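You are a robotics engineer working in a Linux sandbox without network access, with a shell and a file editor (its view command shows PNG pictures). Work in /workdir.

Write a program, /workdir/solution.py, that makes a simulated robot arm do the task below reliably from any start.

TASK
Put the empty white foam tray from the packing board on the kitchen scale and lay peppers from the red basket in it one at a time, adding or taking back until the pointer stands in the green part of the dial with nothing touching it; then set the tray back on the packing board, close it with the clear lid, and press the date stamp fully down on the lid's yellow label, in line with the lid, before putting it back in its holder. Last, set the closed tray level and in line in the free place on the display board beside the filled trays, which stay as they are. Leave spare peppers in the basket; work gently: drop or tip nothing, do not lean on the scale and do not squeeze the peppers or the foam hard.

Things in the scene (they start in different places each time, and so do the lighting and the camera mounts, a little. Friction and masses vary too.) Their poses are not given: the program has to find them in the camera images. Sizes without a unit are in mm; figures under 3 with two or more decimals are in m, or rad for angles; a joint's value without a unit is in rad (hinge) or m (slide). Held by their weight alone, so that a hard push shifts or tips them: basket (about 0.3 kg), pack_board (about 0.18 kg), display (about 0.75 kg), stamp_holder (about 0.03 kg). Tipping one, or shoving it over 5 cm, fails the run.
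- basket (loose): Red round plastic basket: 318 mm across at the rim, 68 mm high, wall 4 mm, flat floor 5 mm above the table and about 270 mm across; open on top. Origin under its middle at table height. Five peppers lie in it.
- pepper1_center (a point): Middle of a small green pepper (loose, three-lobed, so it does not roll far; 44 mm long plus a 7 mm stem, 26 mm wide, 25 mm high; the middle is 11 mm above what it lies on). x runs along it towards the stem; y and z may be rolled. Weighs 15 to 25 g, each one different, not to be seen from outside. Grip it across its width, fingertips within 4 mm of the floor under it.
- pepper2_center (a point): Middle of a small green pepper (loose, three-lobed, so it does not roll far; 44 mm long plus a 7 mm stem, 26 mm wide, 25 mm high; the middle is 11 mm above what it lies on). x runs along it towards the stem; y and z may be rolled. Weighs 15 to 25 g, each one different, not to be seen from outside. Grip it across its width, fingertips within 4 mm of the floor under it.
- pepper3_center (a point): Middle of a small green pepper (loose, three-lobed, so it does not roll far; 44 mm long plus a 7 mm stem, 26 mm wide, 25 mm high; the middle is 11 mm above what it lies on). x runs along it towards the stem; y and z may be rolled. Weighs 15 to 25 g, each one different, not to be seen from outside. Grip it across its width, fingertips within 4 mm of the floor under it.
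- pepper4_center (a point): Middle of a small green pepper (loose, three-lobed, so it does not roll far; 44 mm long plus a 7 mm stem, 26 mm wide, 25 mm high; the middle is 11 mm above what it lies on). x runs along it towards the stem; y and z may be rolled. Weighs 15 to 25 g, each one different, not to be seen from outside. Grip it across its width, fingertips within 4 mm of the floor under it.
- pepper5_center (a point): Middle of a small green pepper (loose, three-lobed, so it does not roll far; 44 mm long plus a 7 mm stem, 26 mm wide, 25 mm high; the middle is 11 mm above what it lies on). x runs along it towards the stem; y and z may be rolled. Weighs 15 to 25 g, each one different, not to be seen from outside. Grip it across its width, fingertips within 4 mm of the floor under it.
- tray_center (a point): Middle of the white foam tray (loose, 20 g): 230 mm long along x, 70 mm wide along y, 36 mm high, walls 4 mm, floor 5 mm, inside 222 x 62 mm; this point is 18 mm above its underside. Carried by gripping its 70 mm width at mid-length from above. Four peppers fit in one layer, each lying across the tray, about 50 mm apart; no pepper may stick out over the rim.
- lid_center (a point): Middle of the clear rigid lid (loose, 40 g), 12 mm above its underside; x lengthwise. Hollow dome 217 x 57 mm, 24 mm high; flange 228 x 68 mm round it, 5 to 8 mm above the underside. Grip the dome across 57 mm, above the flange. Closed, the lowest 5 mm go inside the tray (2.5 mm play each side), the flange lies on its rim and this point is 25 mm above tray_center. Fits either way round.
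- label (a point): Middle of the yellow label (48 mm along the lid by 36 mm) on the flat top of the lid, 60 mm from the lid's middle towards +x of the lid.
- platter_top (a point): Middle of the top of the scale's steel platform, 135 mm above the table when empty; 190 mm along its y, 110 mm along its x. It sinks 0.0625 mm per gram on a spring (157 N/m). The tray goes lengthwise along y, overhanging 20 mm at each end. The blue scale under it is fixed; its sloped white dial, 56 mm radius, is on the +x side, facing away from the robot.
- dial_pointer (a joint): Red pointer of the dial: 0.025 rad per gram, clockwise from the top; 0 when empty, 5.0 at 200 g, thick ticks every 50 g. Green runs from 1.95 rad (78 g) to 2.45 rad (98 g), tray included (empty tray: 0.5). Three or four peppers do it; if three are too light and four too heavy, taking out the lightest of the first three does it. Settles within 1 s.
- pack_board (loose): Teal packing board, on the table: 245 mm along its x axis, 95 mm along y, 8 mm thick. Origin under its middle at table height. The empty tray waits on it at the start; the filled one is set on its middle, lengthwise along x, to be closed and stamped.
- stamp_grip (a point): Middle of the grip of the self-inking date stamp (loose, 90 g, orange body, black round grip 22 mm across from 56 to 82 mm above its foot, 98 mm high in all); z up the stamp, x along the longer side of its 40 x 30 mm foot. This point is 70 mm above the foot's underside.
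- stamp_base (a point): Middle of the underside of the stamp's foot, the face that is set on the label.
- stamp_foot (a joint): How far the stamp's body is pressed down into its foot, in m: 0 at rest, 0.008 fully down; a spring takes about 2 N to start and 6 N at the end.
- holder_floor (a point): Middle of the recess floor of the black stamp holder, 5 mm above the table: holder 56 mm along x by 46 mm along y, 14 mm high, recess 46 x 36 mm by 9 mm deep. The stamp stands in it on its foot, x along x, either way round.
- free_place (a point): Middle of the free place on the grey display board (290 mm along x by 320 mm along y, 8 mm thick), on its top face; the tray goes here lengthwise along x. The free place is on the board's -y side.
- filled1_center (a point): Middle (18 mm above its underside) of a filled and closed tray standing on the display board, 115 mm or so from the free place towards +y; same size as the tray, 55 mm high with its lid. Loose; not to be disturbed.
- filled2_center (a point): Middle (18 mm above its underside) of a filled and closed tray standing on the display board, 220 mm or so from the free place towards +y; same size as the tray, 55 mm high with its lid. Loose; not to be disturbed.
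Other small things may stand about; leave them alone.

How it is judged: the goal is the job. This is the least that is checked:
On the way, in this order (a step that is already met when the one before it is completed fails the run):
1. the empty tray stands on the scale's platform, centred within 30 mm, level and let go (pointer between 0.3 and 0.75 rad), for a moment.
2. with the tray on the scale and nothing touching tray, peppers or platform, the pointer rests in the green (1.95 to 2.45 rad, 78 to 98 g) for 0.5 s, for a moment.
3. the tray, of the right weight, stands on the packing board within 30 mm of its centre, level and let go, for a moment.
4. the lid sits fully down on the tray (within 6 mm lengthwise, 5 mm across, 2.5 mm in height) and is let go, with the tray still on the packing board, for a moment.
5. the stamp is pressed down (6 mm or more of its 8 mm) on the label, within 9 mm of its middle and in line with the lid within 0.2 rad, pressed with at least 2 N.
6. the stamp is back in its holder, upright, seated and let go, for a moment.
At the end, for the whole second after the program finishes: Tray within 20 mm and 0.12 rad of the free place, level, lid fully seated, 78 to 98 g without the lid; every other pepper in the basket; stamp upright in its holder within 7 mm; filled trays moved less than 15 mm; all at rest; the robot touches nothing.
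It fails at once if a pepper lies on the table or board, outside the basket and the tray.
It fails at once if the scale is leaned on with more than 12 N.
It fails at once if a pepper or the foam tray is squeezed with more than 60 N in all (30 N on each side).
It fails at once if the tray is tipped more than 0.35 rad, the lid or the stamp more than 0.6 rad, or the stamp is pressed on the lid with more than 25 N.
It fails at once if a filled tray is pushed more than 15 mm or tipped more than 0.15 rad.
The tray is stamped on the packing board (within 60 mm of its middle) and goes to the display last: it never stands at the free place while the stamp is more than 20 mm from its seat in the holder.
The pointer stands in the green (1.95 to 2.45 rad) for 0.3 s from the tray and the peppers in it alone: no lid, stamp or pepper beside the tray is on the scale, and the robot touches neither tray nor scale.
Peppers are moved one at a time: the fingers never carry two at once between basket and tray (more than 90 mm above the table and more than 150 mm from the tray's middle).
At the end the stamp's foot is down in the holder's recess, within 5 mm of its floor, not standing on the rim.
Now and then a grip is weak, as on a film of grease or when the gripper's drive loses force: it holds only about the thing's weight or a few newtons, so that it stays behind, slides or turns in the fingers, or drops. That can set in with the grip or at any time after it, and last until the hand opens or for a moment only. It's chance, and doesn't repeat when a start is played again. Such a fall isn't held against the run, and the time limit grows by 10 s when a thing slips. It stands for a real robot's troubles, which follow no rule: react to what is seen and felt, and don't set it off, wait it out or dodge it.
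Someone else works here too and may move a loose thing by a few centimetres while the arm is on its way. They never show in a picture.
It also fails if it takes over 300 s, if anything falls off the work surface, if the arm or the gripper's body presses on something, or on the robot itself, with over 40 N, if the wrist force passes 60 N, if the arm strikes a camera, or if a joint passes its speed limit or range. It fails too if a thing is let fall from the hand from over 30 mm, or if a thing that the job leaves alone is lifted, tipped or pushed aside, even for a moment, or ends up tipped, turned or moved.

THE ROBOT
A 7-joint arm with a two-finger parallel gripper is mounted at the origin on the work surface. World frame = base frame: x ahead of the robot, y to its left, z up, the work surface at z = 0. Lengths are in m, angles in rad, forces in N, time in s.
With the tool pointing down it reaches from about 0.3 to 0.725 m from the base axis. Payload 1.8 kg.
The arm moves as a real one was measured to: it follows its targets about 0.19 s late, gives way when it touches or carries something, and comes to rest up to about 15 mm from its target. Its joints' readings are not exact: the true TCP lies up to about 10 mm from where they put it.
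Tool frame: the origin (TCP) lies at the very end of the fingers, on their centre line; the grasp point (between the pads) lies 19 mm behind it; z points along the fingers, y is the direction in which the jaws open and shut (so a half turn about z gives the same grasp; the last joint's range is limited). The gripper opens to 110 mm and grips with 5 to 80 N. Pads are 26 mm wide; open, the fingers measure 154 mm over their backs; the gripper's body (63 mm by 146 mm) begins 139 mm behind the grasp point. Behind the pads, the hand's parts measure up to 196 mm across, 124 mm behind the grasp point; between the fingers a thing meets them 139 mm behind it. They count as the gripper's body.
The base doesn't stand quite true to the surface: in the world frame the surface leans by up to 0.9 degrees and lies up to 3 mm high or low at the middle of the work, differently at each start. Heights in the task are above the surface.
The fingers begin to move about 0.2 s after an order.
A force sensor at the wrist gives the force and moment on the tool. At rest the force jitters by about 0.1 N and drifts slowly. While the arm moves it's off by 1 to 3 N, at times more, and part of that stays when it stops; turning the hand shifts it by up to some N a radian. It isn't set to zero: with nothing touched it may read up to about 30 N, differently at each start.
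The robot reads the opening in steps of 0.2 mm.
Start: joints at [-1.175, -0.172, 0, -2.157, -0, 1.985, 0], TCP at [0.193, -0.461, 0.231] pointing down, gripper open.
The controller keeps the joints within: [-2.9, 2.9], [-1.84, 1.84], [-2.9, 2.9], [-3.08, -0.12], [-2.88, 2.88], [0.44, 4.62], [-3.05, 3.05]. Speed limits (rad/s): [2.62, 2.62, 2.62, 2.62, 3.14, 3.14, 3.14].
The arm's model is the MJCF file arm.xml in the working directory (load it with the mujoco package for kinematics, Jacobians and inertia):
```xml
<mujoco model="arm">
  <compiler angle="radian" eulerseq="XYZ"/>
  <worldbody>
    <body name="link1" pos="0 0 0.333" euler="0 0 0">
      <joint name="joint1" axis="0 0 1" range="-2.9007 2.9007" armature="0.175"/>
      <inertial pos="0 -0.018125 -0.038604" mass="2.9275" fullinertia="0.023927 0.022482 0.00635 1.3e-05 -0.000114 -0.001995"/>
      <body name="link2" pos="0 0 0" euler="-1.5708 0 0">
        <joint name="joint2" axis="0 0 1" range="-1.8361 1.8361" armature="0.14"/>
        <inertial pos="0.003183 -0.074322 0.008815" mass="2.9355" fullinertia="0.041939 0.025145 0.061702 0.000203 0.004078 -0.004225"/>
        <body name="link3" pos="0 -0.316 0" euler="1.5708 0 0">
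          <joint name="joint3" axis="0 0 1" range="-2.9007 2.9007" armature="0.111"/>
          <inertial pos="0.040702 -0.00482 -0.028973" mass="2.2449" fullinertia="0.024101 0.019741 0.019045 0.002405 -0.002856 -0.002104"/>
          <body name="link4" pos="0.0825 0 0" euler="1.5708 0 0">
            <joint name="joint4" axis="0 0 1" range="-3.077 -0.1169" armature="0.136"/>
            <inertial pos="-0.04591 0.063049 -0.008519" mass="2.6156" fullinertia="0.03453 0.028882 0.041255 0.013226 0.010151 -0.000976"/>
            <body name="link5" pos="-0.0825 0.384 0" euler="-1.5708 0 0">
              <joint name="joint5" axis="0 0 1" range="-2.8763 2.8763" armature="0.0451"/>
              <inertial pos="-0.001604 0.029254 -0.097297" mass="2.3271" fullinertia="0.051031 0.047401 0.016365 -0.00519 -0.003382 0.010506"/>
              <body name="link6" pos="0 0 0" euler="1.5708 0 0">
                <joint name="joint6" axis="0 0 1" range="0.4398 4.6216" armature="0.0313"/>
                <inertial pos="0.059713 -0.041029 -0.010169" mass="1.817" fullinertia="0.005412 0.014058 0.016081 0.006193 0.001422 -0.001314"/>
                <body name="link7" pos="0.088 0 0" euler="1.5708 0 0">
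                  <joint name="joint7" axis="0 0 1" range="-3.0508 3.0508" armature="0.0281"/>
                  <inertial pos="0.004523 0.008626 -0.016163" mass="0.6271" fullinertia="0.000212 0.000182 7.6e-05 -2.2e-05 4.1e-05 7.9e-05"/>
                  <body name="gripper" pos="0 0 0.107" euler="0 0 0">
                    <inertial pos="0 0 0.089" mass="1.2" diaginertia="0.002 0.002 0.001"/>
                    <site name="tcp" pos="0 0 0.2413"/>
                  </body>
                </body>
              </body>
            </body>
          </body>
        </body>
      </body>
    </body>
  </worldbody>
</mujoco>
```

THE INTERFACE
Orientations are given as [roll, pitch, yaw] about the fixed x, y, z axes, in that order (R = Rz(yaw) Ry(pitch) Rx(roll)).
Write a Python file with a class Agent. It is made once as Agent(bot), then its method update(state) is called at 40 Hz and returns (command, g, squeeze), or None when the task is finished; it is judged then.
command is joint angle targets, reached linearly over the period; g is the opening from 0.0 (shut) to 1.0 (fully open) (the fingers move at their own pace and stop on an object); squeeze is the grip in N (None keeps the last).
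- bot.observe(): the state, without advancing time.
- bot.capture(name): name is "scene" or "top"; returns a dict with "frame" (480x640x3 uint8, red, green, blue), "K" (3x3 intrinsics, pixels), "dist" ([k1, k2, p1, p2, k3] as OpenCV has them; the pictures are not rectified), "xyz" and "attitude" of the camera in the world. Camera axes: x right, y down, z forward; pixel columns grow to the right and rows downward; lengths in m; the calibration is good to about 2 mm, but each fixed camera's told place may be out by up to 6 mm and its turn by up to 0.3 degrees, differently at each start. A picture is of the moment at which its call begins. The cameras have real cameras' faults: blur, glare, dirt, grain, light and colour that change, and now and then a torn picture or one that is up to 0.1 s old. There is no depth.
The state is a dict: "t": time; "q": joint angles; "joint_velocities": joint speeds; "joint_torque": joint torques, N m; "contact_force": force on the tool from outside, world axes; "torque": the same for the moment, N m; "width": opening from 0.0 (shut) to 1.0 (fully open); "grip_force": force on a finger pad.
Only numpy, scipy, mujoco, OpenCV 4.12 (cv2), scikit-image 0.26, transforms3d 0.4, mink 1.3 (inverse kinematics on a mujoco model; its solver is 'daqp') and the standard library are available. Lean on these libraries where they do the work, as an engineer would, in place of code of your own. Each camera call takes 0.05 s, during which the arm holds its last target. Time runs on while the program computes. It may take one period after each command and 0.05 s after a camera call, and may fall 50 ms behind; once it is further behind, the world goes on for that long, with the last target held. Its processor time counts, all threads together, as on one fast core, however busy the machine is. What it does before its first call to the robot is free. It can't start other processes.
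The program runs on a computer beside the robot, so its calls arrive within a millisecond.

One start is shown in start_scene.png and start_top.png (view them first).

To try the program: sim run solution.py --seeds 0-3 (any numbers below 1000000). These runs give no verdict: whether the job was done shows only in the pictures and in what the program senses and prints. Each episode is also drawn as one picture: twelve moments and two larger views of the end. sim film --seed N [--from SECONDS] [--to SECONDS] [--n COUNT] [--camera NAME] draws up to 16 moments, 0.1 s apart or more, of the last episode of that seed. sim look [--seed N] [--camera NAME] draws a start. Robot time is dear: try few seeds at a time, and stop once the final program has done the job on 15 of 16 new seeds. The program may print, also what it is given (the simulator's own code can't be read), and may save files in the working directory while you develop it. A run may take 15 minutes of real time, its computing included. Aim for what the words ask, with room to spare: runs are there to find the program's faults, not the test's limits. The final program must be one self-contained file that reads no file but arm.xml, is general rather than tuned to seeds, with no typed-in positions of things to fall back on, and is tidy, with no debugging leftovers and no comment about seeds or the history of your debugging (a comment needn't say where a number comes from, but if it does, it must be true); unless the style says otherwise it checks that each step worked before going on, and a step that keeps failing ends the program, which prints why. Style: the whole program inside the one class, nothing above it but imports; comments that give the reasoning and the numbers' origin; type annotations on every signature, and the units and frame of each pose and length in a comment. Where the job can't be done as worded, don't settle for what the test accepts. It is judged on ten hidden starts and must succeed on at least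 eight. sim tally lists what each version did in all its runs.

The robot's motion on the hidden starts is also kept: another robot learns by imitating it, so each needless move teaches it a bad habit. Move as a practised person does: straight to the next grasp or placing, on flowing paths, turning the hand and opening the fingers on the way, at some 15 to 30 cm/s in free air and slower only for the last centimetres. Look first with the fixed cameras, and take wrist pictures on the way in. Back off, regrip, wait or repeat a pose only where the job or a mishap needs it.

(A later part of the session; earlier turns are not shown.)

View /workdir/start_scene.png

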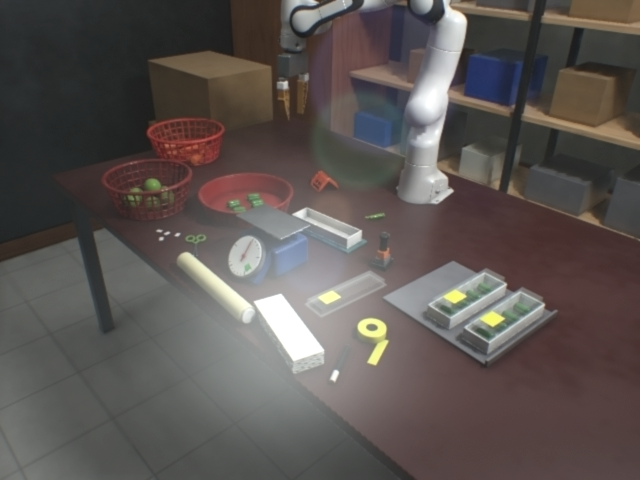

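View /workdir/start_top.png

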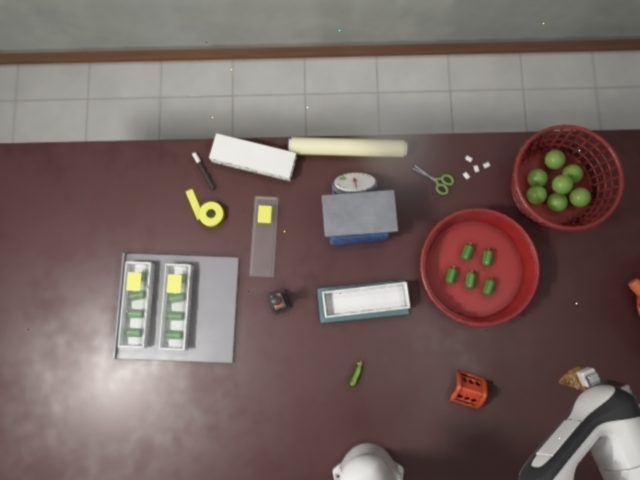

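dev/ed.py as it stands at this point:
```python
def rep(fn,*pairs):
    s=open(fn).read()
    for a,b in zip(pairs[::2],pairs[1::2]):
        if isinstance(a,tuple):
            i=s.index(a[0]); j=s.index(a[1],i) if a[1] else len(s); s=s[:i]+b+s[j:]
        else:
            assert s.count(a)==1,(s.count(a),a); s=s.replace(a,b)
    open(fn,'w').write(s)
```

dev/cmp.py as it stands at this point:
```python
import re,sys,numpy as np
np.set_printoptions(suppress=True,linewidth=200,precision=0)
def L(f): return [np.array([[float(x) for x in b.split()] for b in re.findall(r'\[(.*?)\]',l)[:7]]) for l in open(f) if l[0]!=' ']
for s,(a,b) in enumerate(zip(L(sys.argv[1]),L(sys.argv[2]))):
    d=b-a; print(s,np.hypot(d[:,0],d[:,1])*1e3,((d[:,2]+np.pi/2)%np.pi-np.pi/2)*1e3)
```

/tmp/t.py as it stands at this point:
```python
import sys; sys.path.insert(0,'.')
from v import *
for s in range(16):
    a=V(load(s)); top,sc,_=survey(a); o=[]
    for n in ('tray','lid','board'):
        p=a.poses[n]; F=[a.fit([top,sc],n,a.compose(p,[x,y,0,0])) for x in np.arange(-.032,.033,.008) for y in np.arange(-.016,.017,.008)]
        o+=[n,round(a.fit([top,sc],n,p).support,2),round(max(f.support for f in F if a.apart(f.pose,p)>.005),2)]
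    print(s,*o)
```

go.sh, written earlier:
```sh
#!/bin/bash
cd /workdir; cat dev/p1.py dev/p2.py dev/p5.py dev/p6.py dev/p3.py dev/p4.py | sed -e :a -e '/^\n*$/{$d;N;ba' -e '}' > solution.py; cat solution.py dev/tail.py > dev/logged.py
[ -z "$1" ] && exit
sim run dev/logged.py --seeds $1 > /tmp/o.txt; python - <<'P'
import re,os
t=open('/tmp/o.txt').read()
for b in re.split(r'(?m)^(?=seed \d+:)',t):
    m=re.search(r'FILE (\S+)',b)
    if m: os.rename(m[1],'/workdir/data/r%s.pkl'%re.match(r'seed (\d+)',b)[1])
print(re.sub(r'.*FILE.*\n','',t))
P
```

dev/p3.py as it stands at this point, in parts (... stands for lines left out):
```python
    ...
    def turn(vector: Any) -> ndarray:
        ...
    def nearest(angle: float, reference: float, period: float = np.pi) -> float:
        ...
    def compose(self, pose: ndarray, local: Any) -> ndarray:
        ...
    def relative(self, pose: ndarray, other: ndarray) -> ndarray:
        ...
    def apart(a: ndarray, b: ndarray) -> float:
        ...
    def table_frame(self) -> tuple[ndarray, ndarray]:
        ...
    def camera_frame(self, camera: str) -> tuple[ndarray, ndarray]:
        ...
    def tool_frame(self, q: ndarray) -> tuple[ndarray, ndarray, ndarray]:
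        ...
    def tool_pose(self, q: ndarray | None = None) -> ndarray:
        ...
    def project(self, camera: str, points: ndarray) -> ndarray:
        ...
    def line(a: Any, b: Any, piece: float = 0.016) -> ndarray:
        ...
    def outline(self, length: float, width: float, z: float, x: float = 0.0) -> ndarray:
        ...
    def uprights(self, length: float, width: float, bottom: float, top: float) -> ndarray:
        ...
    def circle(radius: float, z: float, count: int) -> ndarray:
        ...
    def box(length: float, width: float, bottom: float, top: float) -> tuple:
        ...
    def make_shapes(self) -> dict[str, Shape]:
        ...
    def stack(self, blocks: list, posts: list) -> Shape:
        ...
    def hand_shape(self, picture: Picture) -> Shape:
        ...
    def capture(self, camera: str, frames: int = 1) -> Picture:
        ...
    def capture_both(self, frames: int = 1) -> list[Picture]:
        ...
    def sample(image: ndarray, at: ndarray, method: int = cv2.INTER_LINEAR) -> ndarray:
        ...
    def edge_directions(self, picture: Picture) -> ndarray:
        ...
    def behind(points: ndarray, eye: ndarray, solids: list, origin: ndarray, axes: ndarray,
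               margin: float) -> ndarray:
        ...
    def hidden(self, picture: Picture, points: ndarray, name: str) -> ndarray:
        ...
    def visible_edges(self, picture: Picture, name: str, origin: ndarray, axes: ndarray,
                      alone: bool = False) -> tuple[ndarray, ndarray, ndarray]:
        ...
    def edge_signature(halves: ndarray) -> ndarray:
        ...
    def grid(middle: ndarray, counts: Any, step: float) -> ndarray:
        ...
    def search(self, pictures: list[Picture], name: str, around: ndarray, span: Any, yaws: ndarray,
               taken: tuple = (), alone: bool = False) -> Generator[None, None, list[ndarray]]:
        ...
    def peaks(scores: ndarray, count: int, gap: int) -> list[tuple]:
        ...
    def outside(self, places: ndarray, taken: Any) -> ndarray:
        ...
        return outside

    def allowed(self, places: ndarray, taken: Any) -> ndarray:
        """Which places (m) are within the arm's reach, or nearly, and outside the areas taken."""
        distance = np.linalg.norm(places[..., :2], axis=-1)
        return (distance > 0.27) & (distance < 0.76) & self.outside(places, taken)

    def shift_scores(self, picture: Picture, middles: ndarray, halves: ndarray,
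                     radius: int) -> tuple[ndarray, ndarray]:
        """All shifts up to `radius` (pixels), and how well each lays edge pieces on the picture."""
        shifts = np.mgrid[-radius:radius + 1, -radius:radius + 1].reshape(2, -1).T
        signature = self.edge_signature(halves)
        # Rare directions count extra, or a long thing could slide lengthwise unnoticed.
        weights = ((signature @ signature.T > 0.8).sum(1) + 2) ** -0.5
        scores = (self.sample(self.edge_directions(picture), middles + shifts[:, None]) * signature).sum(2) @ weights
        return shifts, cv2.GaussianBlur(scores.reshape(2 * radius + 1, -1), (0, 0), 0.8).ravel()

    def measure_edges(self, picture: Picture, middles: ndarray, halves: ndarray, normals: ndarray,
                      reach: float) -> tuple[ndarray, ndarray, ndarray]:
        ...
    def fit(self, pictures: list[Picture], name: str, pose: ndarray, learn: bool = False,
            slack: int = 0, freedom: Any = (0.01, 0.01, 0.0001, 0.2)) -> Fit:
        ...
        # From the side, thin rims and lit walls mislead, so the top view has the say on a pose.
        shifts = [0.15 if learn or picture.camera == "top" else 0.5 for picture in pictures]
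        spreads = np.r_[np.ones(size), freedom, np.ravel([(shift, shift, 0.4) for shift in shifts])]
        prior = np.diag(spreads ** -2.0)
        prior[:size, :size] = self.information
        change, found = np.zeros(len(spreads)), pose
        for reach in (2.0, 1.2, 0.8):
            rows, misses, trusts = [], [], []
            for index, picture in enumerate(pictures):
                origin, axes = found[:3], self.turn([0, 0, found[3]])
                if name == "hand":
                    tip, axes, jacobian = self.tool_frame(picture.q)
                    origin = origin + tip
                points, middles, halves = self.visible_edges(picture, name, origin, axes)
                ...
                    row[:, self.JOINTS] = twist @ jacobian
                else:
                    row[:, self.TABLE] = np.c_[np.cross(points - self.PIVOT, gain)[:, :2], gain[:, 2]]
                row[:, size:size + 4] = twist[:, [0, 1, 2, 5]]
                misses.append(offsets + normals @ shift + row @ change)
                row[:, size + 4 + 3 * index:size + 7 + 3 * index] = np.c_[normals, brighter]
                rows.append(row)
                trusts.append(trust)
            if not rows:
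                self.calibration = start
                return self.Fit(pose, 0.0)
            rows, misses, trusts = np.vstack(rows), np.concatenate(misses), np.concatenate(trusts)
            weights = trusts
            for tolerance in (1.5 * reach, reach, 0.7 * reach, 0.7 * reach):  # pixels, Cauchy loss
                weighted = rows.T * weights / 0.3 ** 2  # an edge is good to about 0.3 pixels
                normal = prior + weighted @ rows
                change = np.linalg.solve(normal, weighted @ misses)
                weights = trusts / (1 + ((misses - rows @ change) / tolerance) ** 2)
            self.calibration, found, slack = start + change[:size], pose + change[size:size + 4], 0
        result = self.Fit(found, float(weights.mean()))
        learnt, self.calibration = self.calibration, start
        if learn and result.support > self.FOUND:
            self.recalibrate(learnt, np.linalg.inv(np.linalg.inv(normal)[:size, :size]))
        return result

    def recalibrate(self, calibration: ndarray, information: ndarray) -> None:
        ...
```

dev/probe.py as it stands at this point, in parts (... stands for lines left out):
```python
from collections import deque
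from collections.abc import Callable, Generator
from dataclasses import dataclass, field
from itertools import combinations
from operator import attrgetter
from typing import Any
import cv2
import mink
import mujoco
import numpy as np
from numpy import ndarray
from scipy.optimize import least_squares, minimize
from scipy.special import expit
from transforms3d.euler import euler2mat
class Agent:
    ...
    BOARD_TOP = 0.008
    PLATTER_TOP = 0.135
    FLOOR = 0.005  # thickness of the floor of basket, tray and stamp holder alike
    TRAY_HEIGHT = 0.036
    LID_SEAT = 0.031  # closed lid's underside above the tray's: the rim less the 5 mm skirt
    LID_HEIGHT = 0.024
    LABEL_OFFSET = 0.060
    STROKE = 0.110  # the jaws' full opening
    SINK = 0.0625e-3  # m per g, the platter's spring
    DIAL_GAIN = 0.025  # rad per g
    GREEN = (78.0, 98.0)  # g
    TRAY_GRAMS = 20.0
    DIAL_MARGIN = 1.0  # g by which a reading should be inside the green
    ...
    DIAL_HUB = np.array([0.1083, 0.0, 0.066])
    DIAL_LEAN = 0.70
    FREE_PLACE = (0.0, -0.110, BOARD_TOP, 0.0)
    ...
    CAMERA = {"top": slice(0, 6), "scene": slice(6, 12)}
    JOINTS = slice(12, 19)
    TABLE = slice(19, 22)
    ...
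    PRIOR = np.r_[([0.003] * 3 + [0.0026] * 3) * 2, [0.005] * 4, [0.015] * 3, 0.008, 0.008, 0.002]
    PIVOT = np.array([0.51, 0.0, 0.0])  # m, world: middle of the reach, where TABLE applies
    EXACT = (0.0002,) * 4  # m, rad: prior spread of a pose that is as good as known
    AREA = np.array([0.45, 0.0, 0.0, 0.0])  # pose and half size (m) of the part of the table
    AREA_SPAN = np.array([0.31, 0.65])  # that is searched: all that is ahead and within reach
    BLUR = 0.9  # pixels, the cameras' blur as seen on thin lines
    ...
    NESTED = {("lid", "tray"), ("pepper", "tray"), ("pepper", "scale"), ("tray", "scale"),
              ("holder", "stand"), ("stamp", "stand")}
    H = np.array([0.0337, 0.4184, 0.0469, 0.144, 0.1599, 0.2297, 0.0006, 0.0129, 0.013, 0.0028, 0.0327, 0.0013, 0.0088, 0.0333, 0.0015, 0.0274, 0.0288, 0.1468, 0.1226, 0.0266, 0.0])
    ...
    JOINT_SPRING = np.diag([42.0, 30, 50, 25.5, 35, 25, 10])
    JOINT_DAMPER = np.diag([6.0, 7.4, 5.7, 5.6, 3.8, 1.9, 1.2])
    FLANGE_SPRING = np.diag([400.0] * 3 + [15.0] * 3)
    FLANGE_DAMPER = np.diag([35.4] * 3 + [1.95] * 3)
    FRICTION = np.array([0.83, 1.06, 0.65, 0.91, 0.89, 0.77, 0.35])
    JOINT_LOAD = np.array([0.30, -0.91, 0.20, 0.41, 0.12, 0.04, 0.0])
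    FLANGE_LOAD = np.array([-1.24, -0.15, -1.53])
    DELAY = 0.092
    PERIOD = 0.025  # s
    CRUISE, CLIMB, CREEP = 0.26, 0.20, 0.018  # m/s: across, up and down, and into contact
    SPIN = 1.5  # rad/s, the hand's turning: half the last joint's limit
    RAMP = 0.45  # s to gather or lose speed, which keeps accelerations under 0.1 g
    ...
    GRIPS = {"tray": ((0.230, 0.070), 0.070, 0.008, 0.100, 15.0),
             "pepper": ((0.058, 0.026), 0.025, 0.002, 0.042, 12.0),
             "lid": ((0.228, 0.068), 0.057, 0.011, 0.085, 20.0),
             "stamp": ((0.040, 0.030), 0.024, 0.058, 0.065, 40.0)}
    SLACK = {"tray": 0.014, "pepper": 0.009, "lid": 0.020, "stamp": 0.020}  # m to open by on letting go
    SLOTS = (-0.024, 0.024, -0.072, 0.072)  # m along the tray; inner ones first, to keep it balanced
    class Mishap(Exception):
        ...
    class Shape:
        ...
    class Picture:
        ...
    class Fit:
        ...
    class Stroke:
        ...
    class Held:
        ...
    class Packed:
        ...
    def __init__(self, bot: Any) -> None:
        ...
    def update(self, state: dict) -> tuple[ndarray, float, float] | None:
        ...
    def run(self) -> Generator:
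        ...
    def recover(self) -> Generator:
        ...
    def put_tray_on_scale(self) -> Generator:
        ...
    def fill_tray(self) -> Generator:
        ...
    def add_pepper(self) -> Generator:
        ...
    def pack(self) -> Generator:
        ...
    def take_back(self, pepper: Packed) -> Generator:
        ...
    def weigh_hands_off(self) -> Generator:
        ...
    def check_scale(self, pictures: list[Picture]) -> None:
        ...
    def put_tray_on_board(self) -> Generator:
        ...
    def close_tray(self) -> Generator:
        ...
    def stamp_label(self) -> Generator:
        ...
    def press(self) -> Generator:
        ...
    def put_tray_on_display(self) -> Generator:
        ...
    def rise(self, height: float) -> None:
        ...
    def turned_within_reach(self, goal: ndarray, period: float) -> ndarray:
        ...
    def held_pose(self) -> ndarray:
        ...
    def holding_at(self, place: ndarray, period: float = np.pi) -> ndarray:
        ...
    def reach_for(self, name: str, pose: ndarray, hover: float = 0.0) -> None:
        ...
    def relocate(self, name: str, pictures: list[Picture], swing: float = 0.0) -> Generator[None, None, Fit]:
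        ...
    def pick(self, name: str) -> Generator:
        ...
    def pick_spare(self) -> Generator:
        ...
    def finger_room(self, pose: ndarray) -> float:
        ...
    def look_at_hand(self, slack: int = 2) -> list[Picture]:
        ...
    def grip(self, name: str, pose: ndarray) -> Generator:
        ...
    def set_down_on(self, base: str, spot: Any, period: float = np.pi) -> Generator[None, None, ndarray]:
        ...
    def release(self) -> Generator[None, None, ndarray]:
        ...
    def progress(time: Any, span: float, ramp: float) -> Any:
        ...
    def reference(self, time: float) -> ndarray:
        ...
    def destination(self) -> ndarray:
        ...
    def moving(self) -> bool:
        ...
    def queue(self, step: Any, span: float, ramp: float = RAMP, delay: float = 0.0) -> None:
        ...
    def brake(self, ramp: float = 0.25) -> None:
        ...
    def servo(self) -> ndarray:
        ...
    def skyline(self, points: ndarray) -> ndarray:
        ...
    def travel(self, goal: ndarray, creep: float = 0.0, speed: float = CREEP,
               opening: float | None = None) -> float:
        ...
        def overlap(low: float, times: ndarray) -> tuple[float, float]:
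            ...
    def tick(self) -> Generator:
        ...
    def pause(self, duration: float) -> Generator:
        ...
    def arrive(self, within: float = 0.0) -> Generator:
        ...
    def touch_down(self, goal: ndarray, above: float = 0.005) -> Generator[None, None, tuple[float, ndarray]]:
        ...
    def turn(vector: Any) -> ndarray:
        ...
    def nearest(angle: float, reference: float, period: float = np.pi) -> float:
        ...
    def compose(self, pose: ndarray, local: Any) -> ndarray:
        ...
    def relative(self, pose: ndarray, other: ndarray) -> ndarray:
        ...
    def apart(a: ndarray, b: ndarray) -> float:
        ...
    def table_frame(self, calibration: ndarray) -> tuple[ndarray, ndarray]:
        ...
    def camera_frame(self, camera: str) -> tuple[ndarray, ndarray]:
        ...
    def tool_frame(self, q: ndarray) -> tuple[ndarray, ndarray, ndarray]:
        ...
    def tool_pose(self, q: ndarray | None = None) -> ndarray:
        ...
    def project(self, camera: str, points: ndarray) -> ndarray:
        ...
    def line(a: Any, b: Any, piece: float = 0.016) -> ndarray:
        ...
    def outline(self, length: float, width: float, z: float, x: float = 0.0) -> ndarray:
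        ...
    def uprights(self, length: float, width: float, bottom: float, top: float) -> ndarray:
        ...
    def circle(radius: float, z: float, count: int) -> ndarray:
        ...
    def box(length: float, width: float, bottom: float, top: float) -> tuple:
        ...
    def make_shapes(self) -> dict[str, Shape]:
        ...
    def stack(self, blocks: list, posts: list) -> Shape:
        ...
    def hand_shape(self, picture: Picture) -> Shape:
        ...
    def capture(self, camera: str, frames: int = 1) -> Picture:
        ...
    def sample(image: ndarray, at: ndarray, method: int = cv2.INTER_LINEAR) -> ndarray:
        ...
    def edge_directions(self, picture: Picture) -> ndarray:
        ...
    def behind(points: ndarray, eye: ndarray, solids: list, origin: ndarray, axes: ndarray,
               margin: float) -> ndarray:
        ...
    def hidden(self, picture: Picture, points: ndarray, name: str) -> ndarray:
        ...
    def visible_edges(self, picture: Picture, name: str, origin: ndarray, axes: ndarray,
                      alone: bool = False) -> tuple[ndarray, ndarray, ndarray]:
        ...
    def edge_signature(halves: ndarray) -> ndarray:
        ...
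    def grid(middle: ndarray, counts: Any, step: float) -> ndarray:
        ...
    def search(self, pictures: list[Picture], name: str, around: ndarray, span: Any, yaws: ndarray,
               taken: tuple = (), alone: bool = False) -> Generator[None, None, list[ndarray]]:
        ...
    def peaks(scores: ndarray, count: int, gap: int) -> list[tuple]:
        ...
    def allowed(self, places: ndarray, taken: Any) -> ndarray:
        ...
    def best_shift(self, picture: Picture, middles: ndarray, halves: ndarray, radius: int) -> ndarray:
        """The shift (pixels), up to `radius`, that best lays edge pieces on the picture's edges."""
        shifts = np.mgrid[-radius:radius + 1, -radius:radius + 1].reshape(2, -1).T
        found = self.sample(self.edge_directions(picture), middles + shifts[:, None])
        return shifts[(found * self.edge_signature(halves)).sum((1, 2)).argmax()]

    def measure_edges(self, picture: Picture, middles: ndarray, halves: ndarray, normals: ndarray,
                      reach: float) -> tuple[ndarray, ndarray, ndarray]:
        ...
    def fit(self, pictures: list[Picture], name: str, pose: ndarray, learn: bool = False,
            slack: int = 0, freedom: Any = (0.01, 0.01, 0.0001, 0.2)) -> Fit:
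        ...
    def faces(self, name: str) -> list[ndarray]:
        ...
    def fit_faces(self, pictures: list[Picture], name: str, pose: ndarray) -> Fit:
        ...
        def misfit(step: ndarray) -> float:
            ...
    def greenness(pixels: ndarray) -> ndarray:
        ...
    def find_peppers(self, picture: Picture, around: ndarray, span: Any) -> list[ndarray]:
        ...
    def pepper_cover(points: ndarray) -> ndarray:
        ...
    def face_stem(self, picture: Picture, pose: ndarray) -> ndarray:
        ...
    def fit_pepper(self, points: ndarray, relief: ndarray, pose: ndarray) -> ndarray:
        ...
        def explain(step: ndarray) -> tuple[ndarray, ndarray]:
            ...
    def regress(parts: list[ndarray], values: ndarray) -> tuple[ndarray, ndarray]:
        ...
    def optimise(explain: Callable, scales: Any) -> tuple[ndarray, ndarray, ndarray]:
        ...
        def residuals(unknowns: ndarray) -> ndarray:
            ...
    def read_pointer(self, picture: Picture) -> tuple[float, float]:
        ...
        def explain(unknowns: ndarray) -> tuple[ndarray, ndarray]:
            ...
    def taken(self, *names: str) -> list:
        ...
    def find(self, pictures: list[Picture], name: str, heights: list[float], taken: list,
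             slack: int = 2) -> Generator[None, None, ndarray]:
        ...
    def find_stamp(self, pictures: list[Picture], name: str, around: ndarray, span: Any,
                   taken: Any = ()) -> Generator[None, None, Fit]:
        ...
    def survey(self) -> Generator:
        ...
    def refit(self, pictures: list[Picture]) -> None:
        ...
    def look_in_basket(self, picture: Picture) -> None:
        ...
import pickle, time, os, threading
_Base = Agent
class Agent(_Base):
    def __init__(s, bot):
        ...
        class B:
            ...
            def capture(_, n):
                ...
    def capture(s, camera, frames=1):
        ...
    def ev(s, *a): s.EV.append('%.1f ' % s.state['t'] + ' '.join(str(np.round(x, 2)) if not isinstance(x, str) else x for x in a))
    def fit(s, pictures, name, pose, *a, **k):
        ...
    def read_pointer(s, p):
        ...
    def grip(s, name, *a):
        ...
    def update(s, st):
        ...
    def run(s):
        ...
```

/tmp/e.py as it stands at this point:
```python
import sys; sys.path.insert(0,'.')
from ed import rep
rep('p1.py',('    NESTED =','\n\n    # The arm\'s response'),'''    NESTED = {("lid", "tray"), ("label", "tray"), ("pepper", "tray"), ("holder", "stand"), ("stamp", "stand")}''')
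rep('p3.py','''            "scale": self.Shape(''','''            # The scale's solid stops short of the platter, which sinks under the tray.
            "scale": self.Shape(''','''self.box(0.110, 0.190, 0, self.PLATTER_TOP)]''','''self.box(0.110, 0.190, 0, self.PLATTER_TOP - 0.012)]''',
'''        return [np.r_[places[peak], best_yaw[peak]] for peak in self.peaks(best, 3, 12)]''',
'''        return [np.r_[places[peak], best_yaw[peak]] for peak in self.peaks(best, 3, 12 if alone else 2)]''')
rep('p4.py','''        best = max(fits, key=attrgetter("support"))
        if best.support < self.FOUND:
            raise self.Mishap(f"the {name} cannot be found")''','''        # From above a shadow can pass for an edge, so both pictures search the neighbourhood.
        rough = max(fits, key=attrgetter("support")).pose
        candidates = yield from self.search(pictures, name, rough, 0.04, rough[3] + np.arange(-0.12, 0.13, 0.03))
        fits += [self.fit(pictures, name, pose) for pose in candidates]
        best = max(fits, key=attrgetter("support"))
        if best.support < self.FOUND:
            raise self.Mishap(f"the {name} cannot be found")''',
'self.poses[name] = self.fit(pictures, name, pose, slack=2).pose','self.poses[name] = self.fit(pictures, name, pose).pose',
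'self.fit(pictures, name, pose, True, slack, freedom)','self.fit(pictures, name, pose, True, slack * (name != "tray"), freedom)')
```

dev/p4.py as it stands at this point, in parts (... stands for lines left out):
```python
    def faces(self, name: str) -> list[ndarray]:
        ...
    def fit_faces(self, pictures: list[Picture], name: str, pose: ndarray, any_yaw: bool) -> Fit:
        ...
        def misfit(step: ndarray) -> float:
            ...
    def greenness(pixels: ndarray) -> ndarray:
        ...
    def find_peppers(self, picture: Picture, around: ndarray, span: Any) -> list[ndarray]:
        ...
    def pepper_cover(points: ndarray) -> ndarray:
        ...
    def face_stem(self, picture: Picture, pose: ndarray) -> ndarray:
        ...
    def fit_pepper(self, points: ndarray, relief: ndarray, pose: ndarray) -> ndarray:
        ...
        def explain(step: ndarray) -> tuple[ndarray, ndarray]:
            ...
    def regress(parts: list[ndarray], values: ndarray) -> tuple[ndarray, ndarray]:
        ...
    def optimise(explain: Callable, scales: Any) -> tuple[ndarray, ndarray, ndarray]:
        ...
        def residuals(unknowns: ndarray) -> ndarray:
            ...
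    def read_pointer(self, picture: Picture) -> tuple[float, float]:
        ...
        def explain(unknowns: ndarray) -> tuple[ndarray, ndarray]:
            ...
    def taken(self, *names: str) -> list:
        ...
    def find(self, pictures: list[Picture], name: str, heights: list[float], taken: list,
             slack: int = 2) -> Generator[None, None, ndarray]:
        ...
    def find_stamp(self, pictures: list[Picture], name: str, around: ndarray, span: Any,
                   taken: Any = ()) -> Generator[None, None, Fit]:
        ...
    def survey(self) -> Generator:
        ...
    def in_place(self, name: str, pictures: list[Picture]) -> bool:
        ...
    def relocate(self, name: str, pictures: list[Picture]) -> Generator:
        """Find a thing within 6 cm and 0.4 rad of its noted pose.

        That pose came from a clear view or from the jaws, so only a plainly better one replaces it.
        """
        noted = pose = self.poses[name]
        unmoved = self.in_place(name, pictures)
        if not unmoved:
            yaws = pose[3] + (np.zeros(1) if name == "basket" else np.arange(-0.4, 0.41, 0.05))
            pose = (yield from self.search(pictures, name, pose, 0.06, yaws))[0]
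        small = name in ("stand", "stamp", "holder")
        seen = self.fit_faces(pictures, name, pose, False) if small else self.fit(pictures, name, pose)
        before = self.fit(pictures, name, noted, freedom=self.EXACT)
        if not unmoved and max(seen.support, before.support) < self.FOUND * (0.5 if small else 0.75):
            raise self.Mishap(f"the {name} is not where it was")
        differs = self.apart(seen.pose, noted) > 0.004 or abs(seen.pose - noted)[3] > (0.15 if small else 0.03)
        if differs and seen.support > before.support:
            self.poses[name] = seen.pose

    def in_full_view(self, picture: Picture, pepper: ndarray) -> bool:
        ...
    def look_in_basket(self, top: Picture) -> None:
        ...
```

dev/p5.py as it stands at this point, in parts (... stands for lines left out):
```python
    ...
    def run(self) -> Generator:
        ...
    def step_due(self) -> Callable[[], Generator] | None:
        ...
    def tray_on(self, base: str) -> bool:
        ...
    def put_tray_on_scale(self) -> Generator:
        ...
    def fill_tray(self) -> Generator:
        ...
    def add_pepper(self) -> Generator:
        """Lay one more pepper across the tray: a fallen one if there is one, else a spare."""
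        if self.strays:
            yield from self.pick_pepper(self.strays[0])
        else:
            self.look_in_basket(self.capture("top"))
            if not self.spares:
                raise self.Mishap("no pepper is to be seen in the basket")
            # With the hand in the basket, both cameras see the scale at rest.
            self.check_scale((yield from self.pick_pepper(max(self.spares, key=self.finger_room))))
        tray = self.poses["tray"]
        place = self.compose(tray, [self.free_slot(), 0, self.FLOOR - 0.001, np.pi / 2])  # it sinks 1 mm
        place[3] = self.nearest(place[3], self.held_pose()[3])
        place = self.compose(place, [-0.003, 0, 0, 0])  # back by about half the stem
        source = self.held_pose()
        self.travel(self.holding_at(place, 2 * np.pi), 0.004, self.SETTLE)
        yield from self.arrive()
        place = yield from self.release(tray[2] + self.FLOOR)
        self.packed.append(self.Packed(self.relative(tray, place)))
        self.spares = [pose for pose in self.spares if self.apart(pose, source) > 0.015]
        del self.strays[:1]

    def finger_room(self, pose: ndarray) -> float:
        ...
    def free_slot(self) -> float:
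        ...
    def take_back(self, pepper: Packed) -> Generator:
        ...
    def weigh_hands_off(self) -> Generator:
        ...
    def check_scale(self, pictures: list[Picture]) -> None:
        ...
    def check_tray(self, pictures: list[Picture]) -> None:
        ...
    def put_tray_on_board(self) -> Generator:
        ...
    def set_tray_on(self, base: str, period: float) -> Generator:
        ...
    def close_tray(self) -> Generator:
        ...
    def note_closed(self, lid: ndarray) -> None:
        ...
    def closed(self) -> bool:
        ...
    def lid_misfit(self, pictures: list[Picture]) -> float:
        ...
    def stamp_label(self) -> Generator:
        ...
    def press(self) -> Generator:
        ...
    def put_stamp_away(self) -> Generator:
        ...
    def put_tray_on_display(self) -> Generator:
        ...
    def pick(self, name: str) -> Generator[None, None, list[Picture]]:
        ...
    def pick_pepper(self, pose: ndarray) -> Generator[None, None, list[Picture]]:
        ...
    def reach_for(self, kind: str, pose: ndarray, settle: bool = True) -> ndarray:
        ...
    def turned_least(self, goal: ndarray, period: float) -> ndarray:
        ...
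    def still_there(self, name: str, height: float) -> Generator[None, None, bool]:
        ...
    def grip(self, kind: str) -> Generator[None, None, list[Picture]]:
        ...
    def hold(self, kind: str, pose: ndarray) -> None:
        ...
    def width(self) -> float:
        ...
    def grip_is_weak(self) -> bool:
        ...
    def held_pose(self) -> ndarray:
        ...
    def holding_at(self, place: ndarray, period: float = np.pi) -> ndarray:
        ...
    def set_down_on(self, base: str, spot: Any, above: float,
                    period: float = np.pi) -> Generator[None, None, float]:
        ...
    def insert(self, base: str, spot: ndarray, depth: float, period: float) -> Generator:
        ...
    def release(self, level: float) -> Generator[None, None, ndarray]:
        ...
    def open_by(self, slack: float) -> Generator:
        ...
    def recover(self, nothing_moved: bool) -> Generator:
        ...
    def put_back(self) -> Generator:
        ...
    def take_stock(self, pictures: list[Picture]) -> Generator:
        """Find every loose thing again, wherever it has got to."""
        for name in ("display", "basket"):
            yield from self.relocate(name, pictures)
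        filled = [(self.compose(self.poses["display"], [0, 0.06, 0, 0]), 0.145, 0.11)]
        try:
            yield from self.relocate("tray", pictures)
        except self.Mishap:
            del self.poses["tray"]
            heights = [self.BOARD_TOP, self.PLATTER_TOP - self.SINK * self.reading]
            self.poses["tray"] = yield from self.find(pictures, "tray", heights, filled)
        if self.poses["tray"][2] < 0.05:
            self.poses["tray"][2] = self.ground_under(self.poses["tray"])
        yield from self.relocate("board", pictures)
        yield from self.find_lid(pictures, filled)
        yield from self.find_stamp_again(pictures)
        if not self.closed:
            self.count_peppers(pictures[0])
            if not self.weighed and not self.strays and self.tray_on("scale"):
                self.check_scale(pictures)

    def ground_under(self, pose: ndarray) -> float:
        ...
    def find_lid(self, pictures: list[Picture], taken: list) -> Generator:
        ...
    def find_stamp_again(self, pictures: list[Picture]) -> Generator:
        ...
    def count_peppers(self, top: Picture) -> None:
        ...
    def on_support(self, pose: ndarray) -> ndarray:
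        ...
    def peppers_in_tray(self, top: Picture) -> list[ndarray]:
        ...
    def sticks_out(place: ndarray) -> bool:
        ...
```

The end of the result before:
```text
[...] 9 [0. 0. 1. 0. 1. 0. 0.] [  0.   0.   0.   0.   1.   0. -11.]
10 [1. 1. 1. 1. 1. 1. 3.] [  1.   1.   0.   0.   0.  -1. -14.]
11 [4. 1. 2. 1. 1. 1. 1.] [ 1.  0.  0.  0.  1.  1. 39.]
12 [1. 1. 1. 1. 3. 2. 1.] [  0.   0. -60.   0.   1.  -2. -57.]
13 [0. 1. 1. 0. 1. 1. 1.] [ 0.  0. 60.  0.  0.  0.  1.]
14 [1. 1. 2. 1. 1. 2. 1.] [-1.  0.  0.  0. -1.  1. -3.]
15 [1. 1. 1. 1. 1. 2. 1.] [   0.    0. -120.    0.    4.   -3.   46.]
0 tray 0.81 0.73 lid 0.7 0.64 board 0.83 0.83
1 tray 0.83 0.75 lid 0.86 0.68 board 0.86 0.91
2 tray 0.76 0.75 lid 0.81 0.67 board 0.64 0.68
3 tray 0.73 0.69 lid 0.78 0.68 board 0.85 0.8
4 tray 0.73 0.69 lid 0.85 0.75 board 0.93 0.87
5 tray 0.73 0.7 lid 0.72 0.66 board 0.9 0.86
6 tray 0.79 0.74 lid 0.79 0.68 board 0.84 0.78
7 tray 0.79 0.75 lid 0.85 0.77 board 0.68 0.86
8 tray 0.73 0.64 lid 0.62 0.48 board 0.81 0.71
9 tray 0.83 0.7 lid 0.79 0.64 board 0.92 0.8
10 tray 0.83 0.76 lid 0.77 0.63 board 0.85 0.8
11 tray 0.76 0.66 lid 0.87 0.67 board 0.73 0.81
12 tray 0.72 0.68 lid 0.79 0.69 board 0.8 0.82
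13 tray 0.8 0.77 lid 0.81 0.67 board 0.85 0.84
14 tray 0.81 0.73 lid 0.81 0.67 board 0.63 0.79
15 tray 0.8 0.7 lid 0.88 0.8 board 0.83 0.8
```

```bash
cd /workdir/dev && export OMP_NUM_THREADS=1 && cat > /tmp/e.py <<'E'
import sys; sys.path.insert(0,'.')
from ed import rep
rep('p3.py','''        signature = self.edge_signature(halves)
        # Rare directions count extra, or a long thing could slide lengthwise unnoticed.
        weights = ((signature @ signature.T > 0.8).sum(1) + 2) ** -0.5
        scores = (self.sample(self.edge_directions(picture), middles + shifts[:, None]) * signature).sum(2) @ weights
''','''        found = self.sample(self.edge_directions(picture), middles + shifts[:, None])
        scores = (found * self.edge_signature(halves)).sum(2) @ self.rarity(halves)
''','''    def shift_scores(''','''    def rarity(self, halves: ndarray) -> ndarray:
        """Weights of edge pieces: rare directions count extra, lest a long thing slide lengthwise."""
        signature = self.edge_signature(halves)
        return ((signature @ signature.T > 0.8).sum(1) + 2) ** -0.5

    def shift_scores(''','rows, misses, trusts = [], [], []','rows, misses, trusts, rarities = [], [], [], []',
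'''                trusts.append(trust)
''','''                trusts.append(trust)
                rarities.extend(self.rarity(halves))
''','float(weights.mean())','float(np.average(weights, weights=rarities))')
rep('p4.py','''        # From above a shadow can pass for an edge, so both pictures search the neighbourhood.
        rough = max(fits, key=attrgetter("support")).pose
        candidates = yield from self.search(pictures, name, rough, 0.04, rough[3] + np.arange(-0.12, 0.13, 0.03))
        fits += [self.fit(pictures, name, pose) for pose in candidates]
''','''        if name in ("tray", "lid"):  # from above a shadow can pass for their short ends
            rough = max(fits, key=attrgetter("support")).pose
            candidates = yield from self.search(pictures, name, rough, 0.04, rough[3] + np.arange(-4, 5) * 0.03)
            fits += [self.fit(pictures, name, pose) for pose in candidates]
''','self.fit(pictures, name, pose).pose\n        stand','self.fit(pictures, name, pose, slack=2 * (name != "tray")).pose\n        stand',
'''        if differs and seen.support > before.support:''','''        if name == "board" or (differs and seen.support > before.support):  # the tray hid the board''')
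rep('p5.py','''            # With the hand in the basket, both cameras see the scale at rest.
            self.check_scale((yield from self.pick_pepper(max(self.spares, key=self.finger_room))))
''','''            pictures = yield from self.pick_pepper(max(self.spares, key=self.finger_room))
            # With the hand in the basket, both cameras see the scale at rest, and the bare board.
            self.check_scale(pictures)
            if len(self.packed) == 1:
                yield from self.relocate("board", pictures)
''','''        yield from self.relocate("board", pictures)
        yield from self.find_lid''','''        if self.apart(self.poses["tray"], self.poses["board"]) > 0.1:  # else the tray hides it
            yield from self.relocate("board", pictures)
        yield from self.find_lid''')
E
python /tmp/e.py; python v.py > /tmp/v1.txt; python cmp.py /tmp/v0.txt /tmp/v1.txt; python /tmp/t.py; ./go.sh 8,9,11,14
```

```text
0 [1. 1. 1. 1. 1. 1. 1.] [  0.   0.   0.   0.   0.   0. -14.]
1 [0. 0. 0. 1. 1. 1. 0.] [ 0.  0.  0.  0. -1.  1. -7.]
2 [0. 0. 0. 0. 1. 0. 0.] [ -1.   0.   0.  -1.  -1.   1. -10.]
3 [0. 0. 0. 0. 0. 1. 1.] [ 0.  0.  0.  0. -1.  0. 17.]
4 [0. 0. 1. 0. 1. 3. 1.] [  0.   0.   0.   0.   0.   4. -60.]
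5 [1. 1. 0. 0. 0. 1. 1.] [ 0.  0.  0.  0.  0.  0. -8.]
6 [1. 0. 1. 0. 0. 1. 1.] [  0.   1.   0.   0.   0.   0. -52.]
7 [1. 1. 0. 1. 1. 2. 3.] [  0.   0.   0.   0.   1.   0. -15.]
8 [1. 1. 1. 1. 1. 0. 0.] [  0.   1.   0.   0.  -1.  -0. -18.]
9 [1. 0. 1. 0. 1. 0. 1.] [  0.   0.   0.   0.   1.   0. -24.]
10 [1. 1. 1. 0. 1. 1. 3.] [  1.   1.   0.   0.   0.  -1. -20.]
11 [1. 1. 1. 1. 1. 1. 2.] [1. 0. 0. 0. 1. 1. 1.]
12 [1. 1. 1. 1. 4. 2. 1.] [  0.   0.   0.   0.   1.  -2. -39.]
13 [0. 1. 2. 0. 1. 1. 0.] [ -1.   0.   0.   0.   0.  -1. -13.]
14 [1. 0. 1. 1. 1. 4. 0.] [ -1.   0.   0.   0.  -1.   1. -25.]
15 [1. 1. 0. 1. 1. 1. 0.] [-1.  0.  0.  0.  4. -3. 34.]
0 tray 0.79 0.66 lid 0.69 0.64 board 0.84 0.84
1 tray 0.82 0.73 lid 0.87 0.67 board 0.89 0.91
2 tray 0.76 0.72 lid 0.82 0.65 board 0.7 0.77
3 tray 0.73 0.68 lid 0.78 0.65 board 0.88 0.82
4 tray 0.72 0.65 lid 0.85 0.69 board 0.92 0.88
5 tray 0.73 0.67 lid 0.71 0.63 board 0.92 0.87
6 tray 0.77 0.7 lid 0.79 0.65 board 0.87 0.77
7 tray 0.79 0.74 lid 0.85 0.75 board 0.66 0.87
8 tray 0.72 0.61 lid 0.63 0.46 board 0.79 0.73
9 tray 0.83 0.64 lid 0.78 0.59 board 0.92 0.77
10 tray 0.81 0.68 lid 0.77 0.59 board 0.87 0.82
11 tray 0.76 0.61 lid 0.86 0.61 board 0.7 0.84
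12 tray 0.72 0.65 lid 0.78 0.66 board 0.79 0.8
13 tray 0.78 0.73 lid 0.81 0.64 board 0.87 0.84
14 tray 0.8 0.67 lid 0.82 0.6 board 0.62 0.79
15 tray 0.8 0.64 lid 0.87 0.76 board 0.85 0.81
unused {'Grip', 'CREEP'}
seed 8: ran (87.1 s, 6.0 s of it while the program computed)
  peaks (forces smoothed over 0.04 s; joint_speed as a share of its limit): {'wrist_N': 10.52, 'joint_speed': 0.66}; upsets: ['lid was moved 16 mm at 34.7 s']
  printed:
      # 35.1 not in place: lid
      # 35.4 not in place: lid
    35.4 s, close_tray: the lid is not where it was.
      # 38.0 not in place: lid
      # 38.0 not in place: stand
      # 38.0 not in place: lid
      # 38.0 not in place: lid
      # 40.4 not in place: lid
      # 40.8 not in place: lid
    43.2 s, close_tray: the fingers closed to 68 mm, not on the lid.
      # 45.3 not in place: lid
      # 45.3 not in place: stand
    54.0 s, fill_tray: the fingers closed to 0 mm, not on the pepper.
      # 56.2 not in place: stand
    Done: 3 peppers, 79.7 g with the tray.
      # touch 1.3, board -1.1, board -0.6, tray 0.1, (label 4.2), tray -0.2, holder -0.3, display -0.2, (label 3.6)
seed 9: ran (78.54 s, 2.79 s of it while the program computed)
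  peaks (forces smoothed over 0.04 s; joint_speed as a share of its limit): {'wrist_N': 9.79, 'joint_speed': 0.6}; upsets: ['lid was moved 22 mm at 50.5 s']
  printed:
      # 50.9 not in place: lid
      # 51.2 not in place: lid
    Done: 3 peppers, 84.8 g with the tray.
      # touch 1.4, -1.0, board -1.3, tray 1.4, (label 2.7), tray 3.5, holder 8.5, 8.5, 8.5, -0.4, display 1.0, (label 0.0)
seed 11: ran (86.62 s, 6.32 s of it while the program computed)
  peaks (forces smoothed over 0.04 s; joint_speed as a share of its limit): {'wrist_N': 4.96, 'joint_speed': 0.58}
  printed:
    11.8 s, fill_tray: the grip on the pepper went weak.
      # 46.0 not in place: tray
    46.0 s, close_tray: the tray is not where it was left.
      # 46.3 weak lid
      # 49.4 not in place: display
      # 49.4 not in place: tray
      # 49.4 not in place: stand
      # 53.6 not in place: tray
    53.6 s, close_tray: the tray is not where it was left.
      # 53.9 weak lid
      # 57.0 not in place: tray
      # 57.0 not in place: stand
      # 60.4 not in place: tray
    60.4 s, close_tray: the tray is not where it was left.
      # 60.7 weak lid
      # 64.1 not in place: tray
      # 64.1 not in place: stand
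      # 67.5 not in place: tray
    67.5 s, close_tray: the tray is not where it was left.
      # 70.4 not in place: tray
      # 70.4 not in place: stand
      # 73.8 not in place: tray
    73.8 s, close_tray: the tray is not where it was left.
      # 76.6 not in place: tray
      # 76.6 not in place: stand
      # 80.0 not in place: tray
    80.0 s, close_tray: the tray is not where it was left.
      # 82.9 not in place: tray
      # 82.9 not in place: stand
    Giving up: close_tray keeps failing: the tray is not where it was left.
      # touch 1.5, board -2.3
seed 14: ran (73.28 s, 3.12 s of it while the program computed)
  peaks (forces smoothed over 0.04 s; joint_speed as a share of its limit): {'wrist_N': 10.03, 'joint_speed': 0.62}
  printed:
      # 17.5 not in place: board
    27.4 s, fill_tray: the dial cannot be read.
    Done: 3 peppers, 84.2 g with the tray.
      # touch 2.7, -0.9, board -1.5, tray 0.3, (label 0.7), tray -1.1, holder -0.1, display 0.1, (label 4.2)
seed 8 drawn, picture: /workdir/pics/film_40_8.png
seed 9 drawn, picture: /workdir/pics/film_40_9.png
seed 11 drawn, picture: /workdir/pics/film_40_11.png
seed 14 drawn, picture: /workdir/pics/film_40_14.png
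4 run
```

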